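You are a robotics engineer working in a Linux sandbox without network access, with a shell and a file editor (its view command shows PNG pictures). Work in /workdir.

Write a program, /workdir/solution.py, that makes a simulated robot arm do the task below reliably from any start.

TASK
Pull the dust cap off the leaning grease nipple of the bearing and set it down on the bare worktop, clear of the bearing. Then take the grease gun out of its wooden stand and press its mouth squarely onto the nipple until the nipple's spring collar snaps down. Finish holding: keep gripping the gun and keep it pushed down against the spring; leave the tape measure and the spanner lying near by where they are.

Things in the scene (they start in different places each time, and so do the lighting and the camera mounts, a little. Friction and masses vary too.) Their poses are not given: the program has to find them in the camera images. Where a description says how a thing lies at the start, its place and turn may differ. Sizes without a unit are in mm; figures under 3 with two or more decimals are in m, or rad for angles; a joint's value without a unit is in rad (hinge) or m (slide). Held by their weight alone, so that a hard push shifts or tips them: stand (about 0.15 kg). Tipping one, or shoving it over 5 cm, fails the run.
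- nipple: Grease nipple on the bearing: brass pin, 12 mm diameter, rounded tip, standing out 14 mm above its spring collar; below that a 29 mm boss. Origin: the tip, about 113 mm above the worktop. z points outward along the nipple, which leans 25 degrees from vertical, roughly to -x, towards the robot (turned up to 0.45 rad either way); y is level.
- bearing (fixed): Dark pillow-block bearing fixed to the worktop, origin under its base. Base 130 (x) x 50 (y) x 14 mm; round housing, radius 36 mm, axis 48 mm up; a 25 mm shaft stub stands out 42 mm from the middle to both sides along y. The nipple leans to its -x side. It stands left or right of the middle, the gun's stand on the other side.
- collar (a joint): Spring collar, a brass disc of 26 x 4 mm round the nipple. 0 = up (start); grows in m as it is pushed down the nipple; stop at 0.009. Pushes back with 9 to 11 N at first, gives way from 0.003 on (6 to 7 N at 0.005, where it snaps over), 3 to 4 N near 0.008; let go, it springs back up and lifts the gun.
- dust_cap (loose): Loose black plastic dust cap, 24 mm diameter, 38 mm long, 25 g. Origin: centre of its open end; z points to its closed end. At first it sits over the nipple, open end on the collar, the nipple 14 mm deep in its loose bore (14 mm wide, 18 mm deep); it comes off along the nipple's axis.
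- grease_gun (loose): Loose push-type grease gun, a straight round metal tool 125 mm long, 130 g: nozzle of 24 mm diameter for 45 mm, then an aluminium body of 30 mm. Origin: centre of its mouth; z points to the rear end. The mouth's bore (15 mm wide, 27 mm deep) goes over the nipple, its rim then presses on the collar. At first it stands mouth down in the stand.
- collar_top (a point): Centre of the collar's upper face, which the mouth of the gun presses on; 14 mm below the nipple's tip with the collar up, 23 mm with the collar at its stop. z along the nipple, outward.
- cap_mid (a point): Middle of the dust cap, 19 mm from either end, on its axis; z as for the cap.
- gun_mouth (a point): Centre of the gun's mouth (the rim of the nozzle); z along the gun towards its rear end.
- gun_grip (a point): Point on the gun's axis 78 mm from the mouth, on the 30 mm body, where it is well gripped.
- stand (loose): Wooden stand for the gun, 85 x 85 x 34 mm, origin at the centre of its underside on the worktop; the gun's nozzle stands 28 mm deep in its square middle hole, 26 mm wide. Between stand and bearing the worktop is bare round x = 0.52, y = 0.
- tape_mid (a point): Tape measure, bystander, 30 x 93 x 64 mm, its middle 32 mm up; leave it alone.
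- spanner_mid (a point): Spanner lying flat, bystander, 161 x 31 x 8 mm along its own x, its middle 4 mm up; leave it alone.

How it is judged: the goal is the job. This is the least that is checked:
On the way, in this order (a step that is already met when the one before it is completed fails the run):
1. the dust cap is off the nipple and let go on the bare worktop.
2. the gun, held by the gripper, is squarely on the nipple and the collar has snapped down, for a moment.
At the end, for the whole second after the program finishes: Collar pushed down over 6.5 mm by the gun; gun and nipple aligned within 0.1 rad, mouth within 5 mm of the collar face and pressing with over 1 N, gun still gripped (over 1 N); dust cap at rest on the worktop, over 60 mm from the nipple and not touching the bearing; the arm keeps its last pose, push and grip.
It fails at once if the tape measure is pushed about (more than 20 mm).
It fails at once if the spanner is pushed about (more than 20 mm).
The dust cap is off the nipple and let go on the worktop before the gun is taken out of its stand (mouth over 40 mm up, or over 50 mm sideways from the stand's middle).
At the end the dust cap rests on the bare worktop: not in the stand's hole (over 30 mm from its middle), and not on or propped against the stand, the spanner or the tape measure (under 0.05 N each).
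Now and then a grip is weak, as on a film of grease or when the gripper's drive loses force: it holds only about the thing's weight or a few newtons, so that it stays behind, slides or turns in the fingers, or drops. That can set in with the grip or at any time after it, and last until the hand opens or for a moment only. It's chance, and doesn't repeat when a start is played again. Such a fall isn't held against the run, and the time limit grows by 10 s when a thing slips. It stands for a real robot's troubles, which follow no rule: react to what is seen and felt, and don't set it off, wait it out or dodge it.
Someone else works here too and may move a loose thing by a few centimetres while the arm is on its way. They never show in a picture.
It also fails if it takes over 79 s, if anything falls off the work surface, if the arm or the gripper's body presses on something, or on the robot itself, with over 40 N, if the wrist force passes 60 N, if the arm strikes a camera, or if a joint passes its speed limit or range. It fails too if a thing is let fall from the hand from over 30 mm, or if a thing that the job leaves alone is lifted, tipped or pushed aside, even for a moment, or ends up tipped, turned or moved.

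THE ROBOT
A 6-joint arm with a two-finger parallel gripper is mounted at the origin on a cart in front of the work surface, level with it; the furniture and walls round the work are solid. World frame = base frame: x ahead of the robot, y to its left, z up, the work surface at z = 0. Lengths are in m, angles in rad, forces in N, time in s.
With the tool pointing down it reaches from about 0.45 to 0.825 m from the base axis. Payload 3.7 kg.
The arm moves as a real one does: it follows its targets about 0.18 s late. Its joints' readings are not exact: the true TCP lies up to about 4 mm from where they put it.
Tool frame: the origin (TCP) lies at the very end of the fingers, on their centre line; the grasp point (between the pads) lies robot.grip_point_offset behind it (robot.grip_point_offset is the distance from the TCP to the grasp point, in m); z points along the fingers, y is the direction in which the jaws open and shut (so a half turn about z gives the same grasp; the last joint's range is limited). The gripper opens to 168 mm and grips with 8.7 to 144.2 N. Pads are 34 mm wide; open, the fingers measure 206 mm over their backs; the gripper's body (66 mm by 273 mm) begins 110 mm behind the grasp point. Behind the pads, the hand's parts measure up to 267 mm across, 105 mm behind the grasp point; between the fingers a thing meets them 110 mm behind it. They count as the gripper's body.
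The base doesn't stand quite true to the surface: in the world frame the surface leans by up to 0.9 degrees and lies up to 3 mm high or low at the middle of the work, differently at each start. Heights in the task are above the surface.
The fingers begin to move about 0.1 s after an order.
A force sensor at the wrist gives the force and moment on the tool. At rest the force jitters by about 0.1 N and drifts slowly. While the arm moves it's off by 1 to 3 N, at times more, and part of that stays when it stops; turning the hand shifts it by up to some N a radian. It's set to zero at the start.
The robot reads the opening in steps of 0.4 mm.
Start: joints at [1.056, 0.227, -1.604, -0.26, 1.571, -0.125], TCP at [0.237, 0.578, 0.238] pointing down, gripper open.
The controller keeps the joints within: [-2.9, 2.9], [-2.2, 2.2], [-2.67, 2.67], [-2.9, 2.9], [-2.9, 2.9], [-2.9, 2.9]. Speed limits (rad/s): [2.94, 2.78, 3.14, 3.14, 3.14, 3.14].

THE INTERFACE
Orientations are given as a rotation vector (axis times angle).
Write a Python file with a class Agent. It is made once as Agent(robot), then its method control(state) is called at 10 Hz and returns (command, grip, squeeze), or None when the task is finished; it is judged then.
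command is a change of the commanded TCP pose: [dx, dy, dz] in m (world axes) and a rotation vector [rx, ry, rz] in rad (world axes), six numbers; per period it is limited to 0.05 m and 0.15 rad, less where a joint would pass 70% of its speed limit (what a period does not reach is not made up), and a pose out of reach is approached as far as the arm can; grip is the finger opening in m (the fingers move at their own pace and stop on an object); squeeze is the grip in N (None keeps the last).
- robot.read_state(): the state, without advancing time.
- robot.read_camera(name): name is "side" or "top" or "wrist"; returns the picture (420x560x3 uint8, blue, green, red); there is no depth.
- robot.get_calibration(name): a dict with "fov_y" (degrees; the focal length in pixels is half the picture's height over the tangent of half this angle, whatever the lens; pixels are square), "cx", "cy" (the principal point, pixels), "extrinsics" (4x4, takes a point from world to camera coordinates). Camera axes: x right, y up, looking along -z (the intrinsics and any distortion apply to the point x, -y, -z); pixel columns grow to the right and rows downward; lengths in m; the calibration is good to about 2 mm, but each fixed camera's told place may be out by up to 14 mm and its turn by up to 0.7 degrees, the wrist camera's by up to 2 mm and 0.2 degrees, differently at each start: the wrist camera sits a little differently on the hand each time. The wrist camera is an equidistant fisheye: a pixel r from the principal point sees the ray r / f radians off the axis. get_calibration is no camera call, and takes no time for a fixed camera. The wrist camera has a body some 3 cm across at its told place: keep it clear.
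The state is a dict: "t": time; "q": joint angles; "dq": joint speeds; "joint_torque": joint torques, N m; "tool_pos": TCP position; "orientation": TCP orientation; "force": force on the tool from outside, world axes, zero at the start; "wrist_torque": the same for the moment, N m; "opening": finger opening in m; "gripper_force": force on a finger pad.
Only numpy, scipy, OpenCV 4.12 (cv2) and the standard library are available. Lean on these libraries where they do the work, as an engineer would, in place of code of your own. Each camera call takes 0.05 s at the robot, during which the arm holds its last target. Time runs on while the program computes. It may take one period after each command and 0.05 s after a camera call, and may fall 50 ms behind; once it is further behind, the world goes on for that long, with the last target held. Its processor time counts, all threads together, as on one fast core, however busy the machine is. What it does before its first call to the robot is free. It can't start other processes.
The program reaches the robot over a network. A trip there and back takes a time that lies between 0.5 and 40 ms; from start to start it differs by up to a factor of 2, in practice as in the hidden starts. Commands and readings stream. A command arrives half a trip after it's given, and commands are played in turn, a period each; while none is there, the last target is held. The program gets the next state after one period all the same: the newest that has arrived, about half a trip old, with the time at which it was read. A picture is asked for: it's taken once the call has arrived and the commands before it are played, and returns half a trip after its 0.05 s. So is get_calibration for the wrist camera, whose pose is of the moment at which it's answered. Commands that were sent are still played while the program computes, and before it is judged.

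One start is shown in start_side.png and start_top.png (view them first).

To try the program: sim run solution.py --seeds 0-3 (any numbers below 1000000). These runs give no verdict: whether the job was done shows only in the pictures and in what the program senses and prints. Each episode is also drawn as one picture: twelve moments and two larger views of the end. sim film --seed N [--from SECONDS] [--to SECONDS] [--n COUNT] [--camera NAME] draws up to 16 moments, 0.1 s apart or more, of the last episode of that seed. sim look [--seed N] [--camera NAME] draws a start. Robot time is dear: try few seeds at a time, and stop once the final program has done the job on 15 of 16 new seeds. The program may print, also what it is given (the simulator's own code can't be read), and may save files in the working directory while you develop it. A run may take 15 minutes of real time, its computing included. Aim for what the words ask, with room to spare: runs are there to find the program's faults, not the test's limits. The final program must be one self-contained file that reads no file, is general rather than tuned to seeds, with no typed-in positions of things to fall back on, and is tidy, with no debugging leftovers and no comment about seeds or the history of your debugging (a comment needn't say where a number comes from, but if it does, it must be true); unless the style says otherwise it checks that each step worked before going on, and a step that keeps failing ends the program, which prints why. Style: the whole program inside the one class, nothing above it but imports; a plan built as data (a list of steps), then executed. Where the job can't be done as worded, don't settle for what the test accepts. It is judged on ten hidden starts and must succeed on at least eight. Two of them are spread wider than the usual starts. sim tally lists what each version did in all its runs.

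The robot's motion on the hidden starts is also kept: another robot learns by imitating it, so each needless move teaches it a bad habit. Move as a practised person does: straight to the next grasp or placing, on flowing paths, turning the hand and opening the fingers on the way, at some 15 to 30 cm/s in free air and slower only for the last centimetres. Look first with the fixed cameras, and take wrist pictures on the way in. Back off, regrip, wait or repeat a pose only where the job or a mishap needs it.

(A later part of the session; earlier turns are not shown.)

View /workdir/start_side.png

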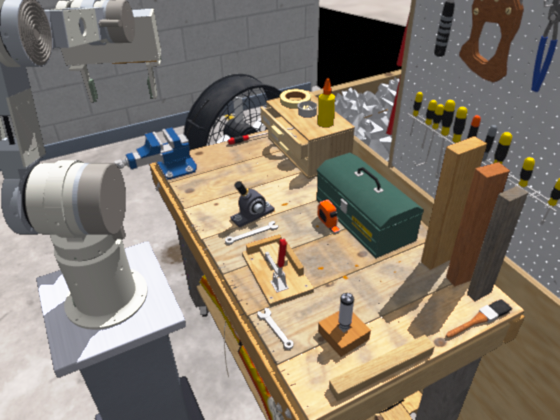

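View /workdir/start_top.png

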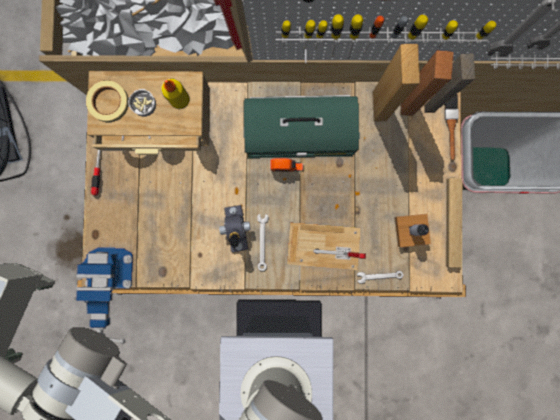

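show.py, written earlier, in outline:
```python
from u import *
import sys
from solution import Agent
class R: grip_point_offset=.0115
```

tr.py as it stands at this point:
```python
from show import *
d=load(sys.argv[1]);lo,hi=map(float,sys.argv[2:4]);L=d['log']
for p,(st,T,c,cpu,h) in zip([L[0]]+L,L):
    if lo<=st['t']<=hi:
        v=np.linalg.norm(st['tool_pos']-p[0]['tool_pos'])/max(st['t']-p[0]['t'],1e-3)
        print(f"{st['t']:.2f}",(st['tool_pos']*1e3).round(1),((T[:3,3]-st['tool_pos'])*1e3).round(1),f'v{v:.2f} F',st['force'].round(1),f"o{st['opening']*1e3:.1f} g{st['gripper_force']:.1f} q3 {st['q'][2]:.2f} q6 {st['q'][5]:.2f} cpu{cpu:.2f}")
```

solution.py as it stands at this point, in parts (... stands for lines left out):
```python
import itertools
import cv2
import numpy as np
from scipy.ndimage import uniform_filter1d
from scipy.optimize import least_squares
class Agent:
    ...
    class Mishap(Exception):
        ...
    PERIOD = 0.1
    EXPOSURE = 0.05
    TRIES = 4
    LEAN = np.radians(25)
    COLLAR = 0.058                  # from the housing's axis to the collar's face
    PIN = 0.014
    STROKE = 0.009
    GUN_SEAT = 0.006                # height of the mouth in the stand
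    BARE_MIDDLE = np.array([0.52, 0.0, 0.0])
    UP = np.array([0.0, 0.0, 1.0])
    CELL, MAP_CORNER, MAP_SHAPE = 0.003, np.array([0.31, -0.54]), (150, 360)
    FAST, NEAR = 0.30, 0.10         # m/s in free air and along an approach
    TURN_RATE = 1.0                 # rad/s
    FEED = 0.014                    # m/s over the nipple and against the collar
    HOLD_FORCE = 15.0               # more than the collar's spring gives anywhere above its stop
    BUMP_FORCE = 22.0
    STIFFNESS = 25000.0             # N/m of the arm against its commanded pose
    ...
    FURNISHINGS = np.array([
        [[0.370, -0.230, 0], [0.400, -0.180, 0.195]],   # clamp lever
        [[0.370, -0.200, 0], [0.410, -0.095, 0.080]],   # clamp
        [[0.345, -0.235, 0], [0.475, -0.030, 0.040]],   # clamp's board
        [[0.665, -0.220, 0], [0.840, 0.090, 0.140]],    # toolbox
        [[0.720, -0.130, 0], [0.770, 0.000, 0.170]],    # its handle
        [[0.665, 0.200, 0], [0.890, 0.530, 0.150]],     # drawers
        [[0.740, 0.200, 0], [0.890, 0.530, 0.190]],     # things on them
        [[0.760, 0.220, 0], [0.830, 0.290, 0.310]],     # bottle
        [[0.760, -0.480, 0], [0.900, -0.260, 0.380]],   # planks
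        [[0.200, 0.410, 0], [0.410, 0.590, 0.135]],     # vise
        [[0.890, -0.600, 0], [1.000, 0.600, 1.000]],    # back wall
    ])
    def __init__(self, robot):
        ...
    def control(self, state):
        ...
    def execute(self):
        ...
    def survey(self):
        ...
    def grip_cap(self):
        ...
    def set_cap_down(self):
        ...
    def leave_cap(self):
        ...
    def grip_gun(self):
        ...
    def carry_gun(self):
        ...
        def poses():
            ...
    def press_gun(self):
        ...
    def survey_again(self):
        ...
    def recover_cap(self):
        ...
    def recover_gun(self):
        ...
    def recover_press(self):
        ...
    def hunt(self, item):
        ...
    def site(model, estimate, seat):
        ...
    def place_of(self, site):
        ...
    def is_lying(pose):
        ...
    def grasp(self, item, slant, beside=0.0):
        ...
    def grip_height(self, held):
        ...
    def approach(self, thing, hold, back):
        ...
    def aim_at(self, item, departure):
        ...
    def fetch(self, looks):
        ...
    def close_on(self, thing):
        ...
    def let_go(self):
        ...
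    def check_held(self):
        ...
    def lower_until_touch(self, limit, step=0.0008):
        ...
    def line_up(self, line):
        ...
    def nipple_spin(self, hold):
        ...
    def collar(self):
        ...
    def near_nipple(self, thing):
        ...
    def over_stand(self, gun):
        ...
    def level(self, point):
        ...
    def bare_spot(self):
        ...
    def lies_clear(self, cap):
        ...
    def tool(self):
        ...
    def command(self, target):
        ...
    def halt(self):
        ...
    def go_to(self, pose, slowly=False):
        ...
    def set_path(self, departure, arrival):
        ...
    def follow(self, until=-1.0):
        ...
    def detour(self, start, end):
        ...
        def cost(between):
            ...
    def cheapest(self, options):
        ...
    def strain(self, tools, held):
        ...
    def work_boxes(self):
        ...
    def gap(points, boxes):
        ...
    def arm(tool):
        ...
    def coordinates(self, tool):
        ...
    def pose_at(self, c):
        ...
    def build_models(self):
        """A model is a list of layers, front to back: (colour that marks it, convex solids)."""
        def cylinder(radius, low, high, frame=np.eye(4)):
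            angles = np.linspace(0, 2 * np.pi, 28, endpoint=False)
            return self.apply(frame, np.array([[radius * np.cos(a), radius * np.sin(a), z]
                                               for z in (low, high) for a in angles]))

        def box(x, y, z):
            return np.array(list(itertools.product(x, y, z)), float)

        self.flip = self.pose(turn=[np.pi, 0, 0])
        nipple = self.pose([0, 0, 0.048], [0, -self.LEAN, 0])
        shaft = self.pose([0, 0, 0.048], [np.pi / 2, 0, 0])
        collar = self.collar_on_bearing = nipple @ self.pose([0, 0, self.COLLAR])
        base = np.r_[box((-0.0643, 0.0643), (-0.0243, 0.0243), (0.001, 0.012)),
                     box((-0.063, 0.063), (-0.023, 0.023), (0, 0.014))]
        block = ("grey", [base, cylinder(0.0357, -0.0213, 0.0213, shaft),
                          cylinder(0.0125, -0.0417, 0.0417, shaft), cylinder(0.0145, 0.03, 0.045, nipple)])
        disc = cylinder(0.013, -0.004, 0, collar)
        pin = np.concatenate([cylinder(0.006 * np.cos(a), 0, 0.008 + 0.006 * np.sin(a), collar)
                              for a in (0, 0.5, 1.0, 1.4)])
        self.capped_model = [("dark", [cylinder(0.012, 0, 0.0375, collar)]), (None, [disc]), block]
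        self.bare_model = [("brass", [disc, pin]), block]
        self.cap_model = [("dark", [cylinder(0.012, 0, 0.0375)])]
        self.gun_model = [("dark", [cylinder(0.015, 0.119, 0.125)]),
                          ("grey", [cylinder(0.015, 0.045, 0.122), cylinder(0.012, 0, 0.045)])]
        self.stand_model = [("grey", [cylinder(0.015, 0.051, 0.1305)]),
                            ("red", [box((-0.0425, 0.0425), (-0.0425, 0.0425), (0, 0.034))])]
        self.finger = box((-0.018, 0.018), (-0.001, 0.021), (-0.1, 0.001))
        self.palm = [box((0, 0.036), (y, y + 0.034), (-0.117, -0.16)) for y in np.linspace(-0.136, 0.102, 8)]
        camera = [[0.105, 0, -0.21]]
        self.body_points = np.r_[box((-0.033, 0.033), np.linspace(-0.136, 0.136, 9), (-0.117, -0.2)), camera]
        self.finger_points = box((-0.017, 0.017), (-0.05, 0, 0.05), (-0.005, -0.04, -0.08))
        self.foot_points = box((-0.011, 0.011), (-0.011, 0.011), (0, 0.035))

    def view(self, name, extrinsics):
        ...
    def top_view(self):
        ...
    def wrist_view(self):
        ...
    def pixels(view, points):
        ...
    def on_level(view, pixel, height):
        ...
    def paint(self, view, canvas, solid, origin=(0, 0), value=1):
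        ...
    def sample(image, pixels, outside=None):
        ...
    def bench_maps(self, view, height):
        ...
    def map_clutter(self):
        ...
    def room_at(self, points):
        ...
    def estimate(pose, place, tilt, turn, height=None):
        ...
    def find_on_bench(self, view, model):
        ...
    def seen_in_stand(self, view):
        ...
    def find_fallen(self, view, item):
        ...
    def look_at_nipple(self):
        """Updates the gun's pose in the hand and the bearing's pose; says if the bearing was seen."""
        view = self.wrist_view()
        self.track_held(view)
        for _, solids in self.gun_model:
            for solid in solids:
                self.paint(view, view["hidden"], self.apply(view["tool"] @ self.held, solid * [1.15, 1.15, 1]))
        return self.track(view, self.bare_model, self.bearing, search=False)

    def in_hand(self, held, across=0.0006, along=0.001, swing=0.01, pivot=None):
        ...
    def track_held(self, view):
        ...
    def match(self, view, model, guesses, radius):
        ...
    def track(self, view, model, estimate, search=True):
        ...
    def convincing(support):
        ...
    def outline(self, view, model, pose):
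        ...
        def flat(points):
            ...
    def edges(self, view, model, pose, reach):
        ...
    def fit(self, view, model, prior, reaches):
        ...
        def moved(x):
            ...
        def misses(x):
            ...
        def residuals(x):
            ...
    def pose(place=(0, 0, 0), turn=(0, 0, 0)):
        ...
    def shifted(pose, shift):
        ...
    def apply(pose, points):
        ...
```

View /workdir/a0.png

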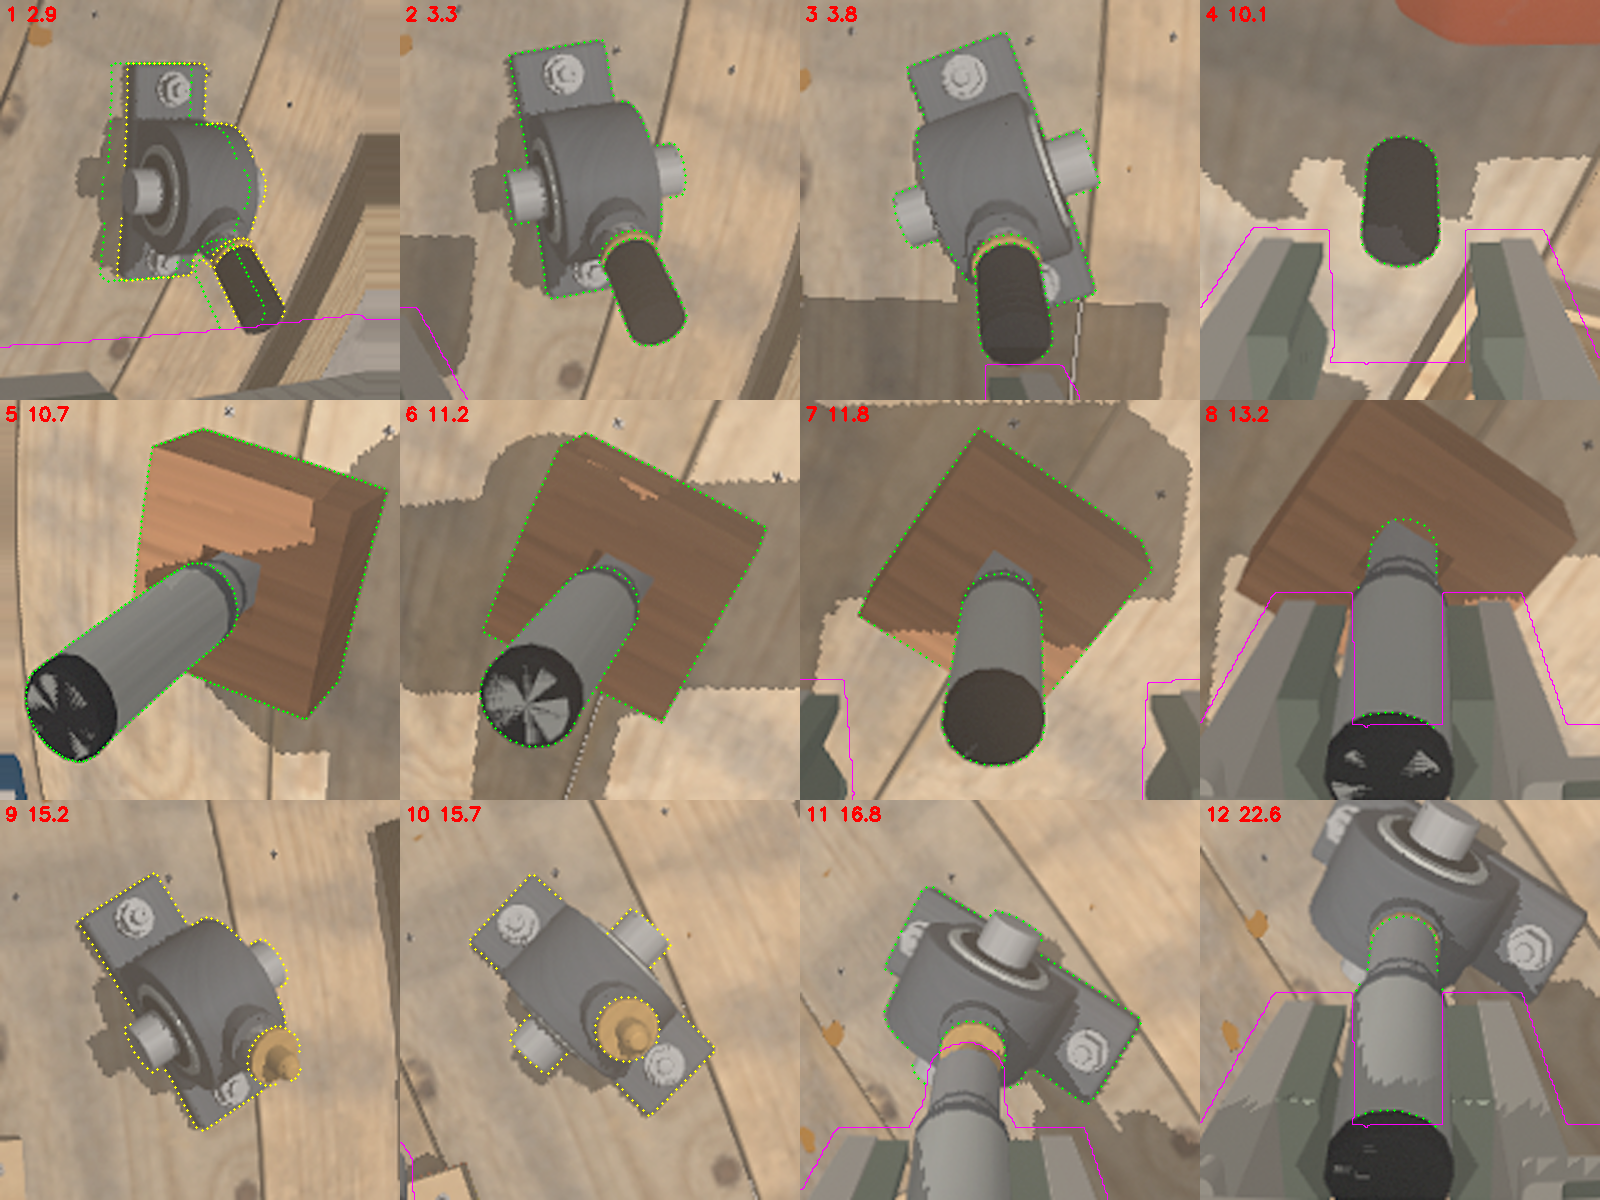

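```bash
cd /workdir; cat > pr.py <<'E'
from show import *
d=load(sys.argv[1]);L=d['log'];t0=float(sys.argv[2]) if len(sys.argv)>2 else [t for n,t in d['marks'] if n.startswith('press')][0]
C=[f for f in d['fits'] if f['name']=='bare_model'][-1]['out'][0]@a.collar_on_bearing;Ci=np.linalg.inv(C);F0=None
for st,T,c,cpu,h in L:
    if st['t']>=t0:
        if h is None: print(round(st['t'],2),'-',st['opening']);continue
        F0=st['force'] if F0 is None else F0
        print(f"{st['t']:.2f}",((Ci@a.pose(st['tool_pos'],st['orientation'])@h)[:3,3]*1e3).round(2),((Ci@T@h)[:3,3]*1e3).round(2),(Ci[:3,:3]@(st['force']-F0)).round(1),f"o{st['opening']*1e3:.1f} g{st['gripper_force']:.1f}")
E
python3 pr.py 1; python3 tr.py 1 4.7 9.6 | cut -c1-130 | awk 'NR<12||NR>26'; cat > t3.py <<'E'
from show import *
class RR(R):
    def read_camera(s,n): return s.im
r=RR();a=Agent(r)
for k,i in ((0,10),(1,9),(2,10)):
    d=load(k);a.calibration=d['cal'];r.im=d['ims'][i];v=a.view('wrist',np.linalg.inv(d['mount']))
    h=[l[4] for l in d['log'] if l[4] is not None and l[0]['opening']>.027][0]
    z=np.arange(-.006,.128,.00025);P=np.c_[np.where(z<.045,.012,.015),0*z,z];px=a.pixels(v,a.apply(h,P));g=a.sample(v['dark'],px)
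    print(k,h[:3,2],h[:3,3]);dg=np.gradient(g)
    print([(round(z[j]*1e3,1),round(float(dg[j]),3),round(px[j,1])) for j in range(1,len(z)-1) if abs(dg[j])>.015 and abs(dg[j])>=abs(dg[j-1]) and abs(dg[j])>abs(dg[j+1])])
E
python3 t3.py | sed 's/np.float64//g'
```

```text
16.80 [ 1.78  0.16 22.55] [ 0.   -0.   20.29] [0. 0. 0.] o28.8 g80.0
16.98 [ 1.61 -0.33 21.6 ] [-0.24  0.05 18.89] [-0.   0.   0.6] o28.8 g80.0
17.08 [ 1.46 -0.22 21.33] [-0.46  0.08 17.49] [-0.1 -0.   0.4] o28.8 g80.0
17.18 [ 1.19 -0.07 20.81] [-0.64  0.09 16.09] [0.2 0.7 0.5] o28.8 g80.0
17.28 [ 0.82 -0.06 19.8 ] [-0.76  0.1  14.69] [ 0.3 -0.1  0.6] o28.8 g80.0
17.38 [ 0.45  0.12 18.27] [-0.83  0.09 13.29] [-0.2  0.1 -0.4] o28.8 g80.0
17.48 [ 0.21  0.27 16.7 ] [-0.86  0.05 11.89] [0.4 0.1 0. ] o28.8 g80.0
17.58 [ 0.09  0.3  15.27] [-0.88  0.   10.49] [0.3 0.2 0.2] o28.8 g80.0
17.68 [ 0.01  0.26 13.91] [-0.88 -0.04  9.09] [-0.2  0.4  0.4] o28.8 g80.0
17.78 [-0.05  0.22 12.53] [-0.87 -0.07  7.69] [0.5 0.6 0.3] o28.8 g80.0
17.88 [-0.12  0.17 11.13] [-0.85 -0.1   6.29] [0.9 0.2 0.5] o28.8 g80.0
17.98 [-0.17  0.13  9.73] [-0.83 -0.12  4.89] [-0.3  0.4  0.3] o28.8 g80.0
18.08 [-0.21  0.1   8.33] [-0.79 -0.13  3.49] [0.2 0.1 0.2] o28.8 g80.0
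18.18 [-0.24  0.06  6.94] [-0.76 -0.14  2.09] [ 0.4 -0.1  0.7] o28.8 g80.0
18.28 [-0.22  0.03  5.55] [-0.73 -0.14  0.69] [0.5 0.1 0.6] o28.8 g80.0
18.38 [-0.11  0.03  4.14] [-0.71 -0.15 -0.71] [0.2 0.2 0.7] o28.8 g80.0
18.48 [-0.03  0.03  2.74] [-0.7  -0.15 -2.11] [-0.1  0.2  0.7] o28.8 g80.0
18.58 [0.02 0.03 1.34] [-0.71 -0.16 -3.51] [-0.   0.2  0.2] o28.8 g80.0
18.68 [ 0.05  0.02 -0.06] [-0.71 -0.16 -4.91] [ 0.4 -0.3  0.5] o28.8 g80.0
18.78 [ 0.06  0.02 -1.46] [-0.72 -0.16 -6.31] [-0.2  0.5  0.5] o28.8 g80.0
18.88 [ 0.07 -0.03 -2.83] [-0.72 -0.16 -7.71] [-0.1  0.7  7.8] o28.8 g80.0
18.98 [ 0.48 -1.05 -3.35] [-0.72 -0.16 -9.11] [ 0.1  2.  11.5] o28.8 g80.0
19.08 [ 0.46 -1.09 -4.6 ] [ -0.72  -0.16 -10.51] [ 0.1  1.8 10.9] o28.8 g80.0
19.18 [ 0.41 -1.   -6.09] [ -0.72  -0.16 -10.65] [-0.3  1.9 10.1] o28.8 g80.0
19.28 [ 0.32 -0.81 -7.66] [ -0.72  -0.16 -10.73] [0.5 1.2 7.2] o28.8 g80.0
19.38 [ 0.18 -0.5  -8.96] [ -0.72  -0.16 -10.83] [0.6 0.4 5.5] o28.8 g80.0
19.48 [ 0.1  -0.29 -9.6 ] [ -0.72  -0.16 -10.94] [-0.  -0.4  4.9] o28.8 g80.0
19.58 [ 0.08 -0.23 -9.82] [ -0.72  -0.16 -11.05] [ 0.1 -0.4  4.8] o28.8 g80.0
19.68 [ 0.07 -0.19 -9.96] [ -0.72  -0.16 -11.15] [-0.4 -0.3  4.8] o28.8 g80.0
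19.78 [  0.05  -0.14 -10.13] [ -0.72  -0.16 -11.26] [-0.1 -0.7  4.7] o28.8 g80.0
19.88 [  0.04  -0.08 -10.31] [ -0.72  -0.16 -11.38] [-0.2 -0.8  4.3] o28.8 g80.0
19.98 [  0.03  -0.05 -10.45] [ -0.72  -0.16 -11.49] [-0.3 -0.7  4.3] o28.8 g80.0
20.08 [  0.02  -0.02 -10.59] [ -0.72  -0.16 -11.6 ] [-0.5 -0.8  4.2] o28.8 g80.0
20.18 [  0.02  -0.   -10.71] [ -0.72  -0.16 -11.72] [-0.4 -0.9  4. ] o28.8 g80.0
20.28 [  0.04   0.02 -10.84] [ -0.72  -0.16 -11.84] [-0.6 -0.7  3.8] o28.8 g80.0
20.38 [  0.04   0.03 -10.97] [ -0.72  -0.16 -11.96] [-0.1 -0.9  3.7] o28.8 g80.0
20.48 [  0.04   0.03 -11.08] [ -0.72  -0.16 -12.08] [-0.4 -0.9  3.4] o28.8 g80.0
20.58 [  0.03   0.04 -11.2 ] [ -0.72  -0.16 -12.2 ] [-0.4 -0.9  3.7] o28.8 g80.0
20.68 [  0.06   0.06 -11.33] [ -0.72  -0.16 -12.32] [-0.2 -1.   3.8] o28.8 g80.0
20.78 [  0.06   0.06 -11.45] [ -0.72  -0.16 -12.43] [-0.3 -1.1  3.9] o28.8 g80.0
20.88 [  0.07   0.05 -11.56] [ -0.72  -0.16 -12.55] [-0.5 -1.   3.7] o28.8 g80.0
20.98 [  0.06   0.05 -11.68] [ -0.72  -0.16 -12.67] [-0.2 -0.8  3.7] o28.8 g80.0
21.08 [  0.07   0.02 -11.78] [ -0.72  -0.16 -12.78] [-0.3 -0.8  4.6] o28.8 g80.0
21.18 [  0.12  -0.09 -11.8 ] [ -0.72  -0.16 -12.89] [-0.3 -0.7  5. ] o28.8 g80.0
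21.28 [  0.16  -0.19 -11.82] [ -0.72  -0.16 -12.98] [ 0.  -0.4  6.3] o28.8 g80.0
21.38 [  0.19  -0.28 -11.85] [ -0.72  -0.16 -13.05] [ 0.  -0.2  8.2] o28.8 g80.0
21.48 [  0.23  -0.38 -11.87] [ -0.72  -0.16 -13.12] [-0.   0.2  9. ] o28.8 g80.0
21.58 [  0.26  -0.45 -11.88] [ -0.72  -0.16 -13.18] [0.2 0.3 9.8] o28.8 g80.0
21.68 [  0.29  -0.52 -11.9 ] [ -0.72  -0.16 -13.23] [ 0.3  0.5 10.7] o28.8 g80.0
21.78 [  0.31  -0.58 -11.9 ] [ -0.72  -0.16 -13.27] [ 0.2  0.7 11. ] o28.8 g80.0
21.88 [  0.33  -0.63 -11.91] [ -0.72  -0.16 -13.31] [ 0.3  0.9 11.5] o28.8 g80.0
21.98 [  0.35  -0.67 -11.92] [ -0.72  -0.16 -13.35] [ 0.1  1.  12. ] o28.8 g80.0
22.08 [  0.37  -0.71 -11.93] [ -0.72  -0.16 -13.38] [ 0.2  1.1 12.3] o28.8 g80.0
22.18 [  0.38  -0.75 -11.93] [ -0.72  -0.16 -13.41] [ 0.3  1.2 12.8] o28.8 g80.0
22.28 [  0.4   -0.78 -11.94] [ -0.72  -0.16 -13.43] [ 0.2  1.1 13.1] o28.8 g80.0
22.38 [  0.41  -0.81 -11.94] [ -0.72  -0.16 -13.46] [ 0.   1.1 13.6] o28.8 g80.0
22.48 [  0.41  -0.83 -11.95] [ -0.72  -0.16 -13.47] [ 0.3  1.3 13.6] o28.8 g80.0
22.58 [ -0.14   0.31 -12.05] [ -1.29   1.01 -13.57] [ 0.2  1.4 14. ] o28.8 g80.0
4.71 [ 482.7 -341.8  116.7] [ 0.8 -0.3 -3.4] v0.03 F [-1.  -0.6 -1. ] o41.9 g0.0 q3 -1.71 q6 -0.82 cpu0.00
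4.81 [ 483.4 -341.7  115.3] [ 0.1 -0.3 -2.1] v0.02 F [-1.4  0.2 -0.1] o41.9 g0.0 q3 -1.71 q6 -0.82 cpu0.00
4.91 [ 483.7 -341.9  115. ] [-0.2 -0.2 -1.7] v0.00 F [-1.5 -0.2 -0. ] o36.7 g0.0 q3 -1.71 q6 -0.82 cpu0.00
5.01 [ 483.8 -342.2  114.9] [-0.3  0.1 -1.7] v0.00 F [-0.7 -4.   2.2] o23.6 g19.9 q3 -1.71 q6 -0.82 cpu0.00
5.11 [ 483.9 -342.2  114.9] [-0.7  0.1 -1. ] v0.00 F [-1.7 -2.1  3.4] o23.6 g20.0 q3 -1.71 q6 -0.82 cpu0.02
5.21 [ 483.9 -342.2  114.9] [-1.6 -0.4  1.2] v0.00 F [-2.2 -2.5  6.1] o23.6 g20.0 q3 -1.71 q6 -0.82 cpu0.00
5.31 [ 483.9 -342.2  114.9] [-3.4 -1.2  5.5] v0.00 F [-2.4 -2.3  6.1] o23.6 g20.0 q3 -1.71 q6 -0.82 cpu0.00
5.41 [ 483.6 -342.   115. ] [-5.8 -2.7 11.9] v0.00 F [ 2.7 -9.2 -1.9] o23.6 g20.0 q3 -1.71 q6 -0.82 cpu0.00
5.51 [ 482.4 -342.2  116.8] [-8.1 -3.9 18.3] v0.02 F [  4.2 -10.7  -3.5] o23.6 g20.0 q3 -1.71 q6 -0.82 cpu0.00
5.61 [ 480.5 -342.9  121. ] [-9.5 -2.9 22. ] v0.05 F [ 3.  -8.6 -3.6] o23.6 g20.0 q3 -1.71 q6 -0.82 cpu0.00
5.71 [ 477.5 -343.   126.6] [-8.6  2.9 21.7] v0.06 F [-2.  -0.3 -2.4] o23.6 g20.0 q3 -1.70 q6 -0.82 cpu0.00
7.31 [500.  -12.8  78.1] [  1.3  11.7 -31.4] v0.18 F [-1.3  1.3  0.5] o23.6 g20.0 q3 -1.73 q6 -0.36 cpu0.00
7.41 [500.3  -4.8  68.2] [  1.    3.6 -30.8] v0.13 F [-1.1  0.9  0.4] o23.6 g20.0 q3 -1.73 q6 -0.34 cpu0.00
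7.51 [501.7  -2.4  58.4] [ -0.3   1.2 -28. ] v0.10 F [-0.4 -0.2  1. ] o23.6 g20.0 q3 -1.73 q6 -0.34 cpu0.00
7.61 [502.   -2.1  48.5] [ -0.7   1.  -22.5] v0.10 F [-0.8  0.2 -1. ] o23.6 g20.0 q3 -1.74 q6 -0.33 cpu0.00
7.71 [501.5  -2.   39.4] [ -0.2   0.9 -15.3] v0.09 F [-0.4 -0.  -0.2] o23.6 g20.0 q3 -1.74 q6 -0.33 cpu0.00
7.81 [501.3  -1.7  32.4] [ 0.1  0.6 -8.8] v0.07 F [-1.   0.5  0.1] o23.6 g20.0 q3 -1.75 q6 -0.33 cpu0.00
7.91 [501.3  -1.3  28.1] [ 0.   0.2 -4.4] v0.04 F [-0.9 -0.2 -0.3] o23.6 g20.0 q3 -1.75 q6 -0.33 cpu0.00
8.01 [501.5  -1.   26.1] [-0.2 -0.1 -3.2] v0.02 F [-0.6  0.2  0.1] o23.6 g20.0 q3 -1.76 q6 -0.33 cpu0.00
8.11 [501.8  -0.9  25.4] [-0.5 -0.2 -3.4] v0.01 F [-0.5  0.1  0.3] o23.6 g20.0 q3 -1.76 q6 -0.33 cpu0.00
8.21 [502.1  -0.8  25.1] [-0.7 -0.3 -3.8] v0.00 F [-0.5  0.5  0.2] o23.6 g20.0 q3 -1.76 q6 -0.33 cpu0.00
8.31 [502.   -0.8  24.3] [-0.6 -0.4 -3.8] v0.01 F [-1.   0.2  0.5] o23.6 g20.0 q3 -1.76 q6 -0.33 cpu0.00
8.41 [501.8  -0.8  23.2] [-0.4 -0.4 -3.5] v0.01 F [-0.6  0.2  0.2] o23.6 g20.0 q3 -1.76 q6 -0.33 cpu0.00
8.51 [501.6  -0.7  22.2] [-0.3 -0.4 -3.4] v0.01 F [-0.8  0.   0.2] o23.6 g20.0 q3 -1.76 q6 -0.33 cpu0.00
8.61 [501.6  -0.7  21.4] [-0.3 -0.4 -3.3] v0.01 F [-0.9  0.5  0.1] o23.6 g20.0 q3 -1.76 q6 -0.33 cpu0.00
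8.71 [501.6  -0.7  20.6] [-0.3 -0.4 -3.3] v0.01 F [-0.8 -0.1  0.1] o23.6 g20.0 q3 -1.76 q6 -0.33 cpu0.00
8.81 [501.6  -0.7  19.8] [-0.3 -0.4 -3.3] v0.01 F [-0.6  0.3  0.2] o23.6 g20.0 q3 -1.76 q6 -0.33 cpu0.00
8.91 [501.6  -0.7  19. ] [-0.3 -0.4 -3.3] v0.01 F [-1.2 -0.  -0.1] o23.6 g20.0 q3 -1.76 q6 -0.33 cpu0.00
9.01 [501.6  -0.7  18.2] [-0.3 -0.4 -3.3] v0.01 F [-0.9  0.2 -0.3] o23.6 g20.0 q3 -1.76 q6 -0.33 cpu0.00
9.11 [501.8  -0.7  17.5] [-0.4 -0.4  0. ] v0.01 F [-1.5  0.1  8.5] o23.6 g20.0 q3 -1.76 q6 -0.33 cpu0.00
9.21 [502.4  -0.9  17.4] [-1.  -0.3  0.2] v0.01 F [-3.7  1.  18.1] o23.6 g20.0 q3 -1.76 q6 -0.33 cpu0.00
9.31 [502.4  -0.9  17.4] [-1.1 -0.2  0.1] v0.00 F [-2.7  0.8 15. ] o23.6 g20.0 q3 -1.76 q6 -0.33 cpu0.00
9.41 [501.8  -0.8  17.4] [-0.4 -0.3  1. ] v0.01 F [-0.8  0.3  0.3] o28.8 g0.0 q3 -1.76 q6 -0.33 cpu0.03
9.51 [501.3  -0.8  17.5] [ 0.1 -0.3  4.1] v0.01 F [-0.6 -0.1  0.2] o39.6 g0.0 q3 -1.76 q6 -0.33 cpu0.00
0 [-0.3228 -0.     -0.9465] [0.0267 0.0004 0.0626]
[((0.0), 0.017, 183), ((1.0), 0.017, 184), ((32.3), 0.027, 203), ((33.8), 0.105, 204), ((34.3), 0.097, 205), ((37.0), -0.091, 207), ((38.0), -0.071, 207), ((42.0), 0.127, 210), ((42.8), 0.113, 211), ((44.8), -0.523, 212), ((46.5), 0.114, 210), ((47.0), 0.111, 211), ((48.3), 0.026, 212), ((50.5), -0.04, 213), ((51.8), -0.133, 214), ((52.8), -0.133, 215), ((53.5), -0.134, 216), ((54.5), -0.017, 216), ((73.3), 0.027, 232), ((74.3), 0.1, 233), ((74.8), 0.097, 234), ((119.0), 0.375, 282), ((120.5), -0.025, 283), ((123.8), 0.015, 288)]
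1 [-0.2045 -0.     -0.9789] [0.0154 0.     0.0667]
[((31.8), 0.051, 210), ((32.3), 0.051, 211), ((33.8), 0.033, 211), ((34.5), 0.03, 212), ((35.5), -0.074, 212), ((36.3), -0.074, 213), ((38.8), 0.07, 214), ((39.5), 0.078, 215), ((40.5), 0.026, 215), ((41.3), 0.023, 216), ((43.8), -0.039, 217), ((44.3), -0.039, 218), ((44.8), -0.069, 218), ((45.3), 0.077, 215), ((46.3), 0.026, 215), ((47.0), 0.026, 216), ((49.3), -0.038, 217), ((50.0), -0.038, 218), ((51.0), -0.094, 218), ((51.8), -0.085, 219), ((53.3), -0.045, 220), ((96.0), 0.03, 252), ((97.3), 0.062, 253), ((98.8), 0.046, 255), ((117.8), 0.294, 274), ((118.8), 0.07, 275)]
2 [-0.4195 -0.     -0.9078] [0.0328 0.     0.0612]
[((0.0), -0.015, 177), ((1.0), -0.02, 178), ((2.0), -0.023, 179), ((31.8), 0.029, 200), ((33.5), 0.118, 202), ((34.3), 0.103, 202), ((34.8), 0.102, 203), ((35.5), -0.067, 203), ((37.3), -0.139, 205), ((40.8), 0.016, 208), ((41.5), 0.087, 208), ((42.8), 0.164, 209), ((44.8), -0.602, 211), ((46.5), 0.159, 209), ((48.0), 0.029, 211), ((51.0), -0.156, 213), ((52.0), -0.157, 214), ((52.5), -0.157, 215), ((53.5), -0.021, 216), ((98.3), 0.133, 262), ((99.0), 0.128, 263), ((117.8), 0.275, 288), ((120.0), -0.019, 291), ((126.3), 0.016, 299)]
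```

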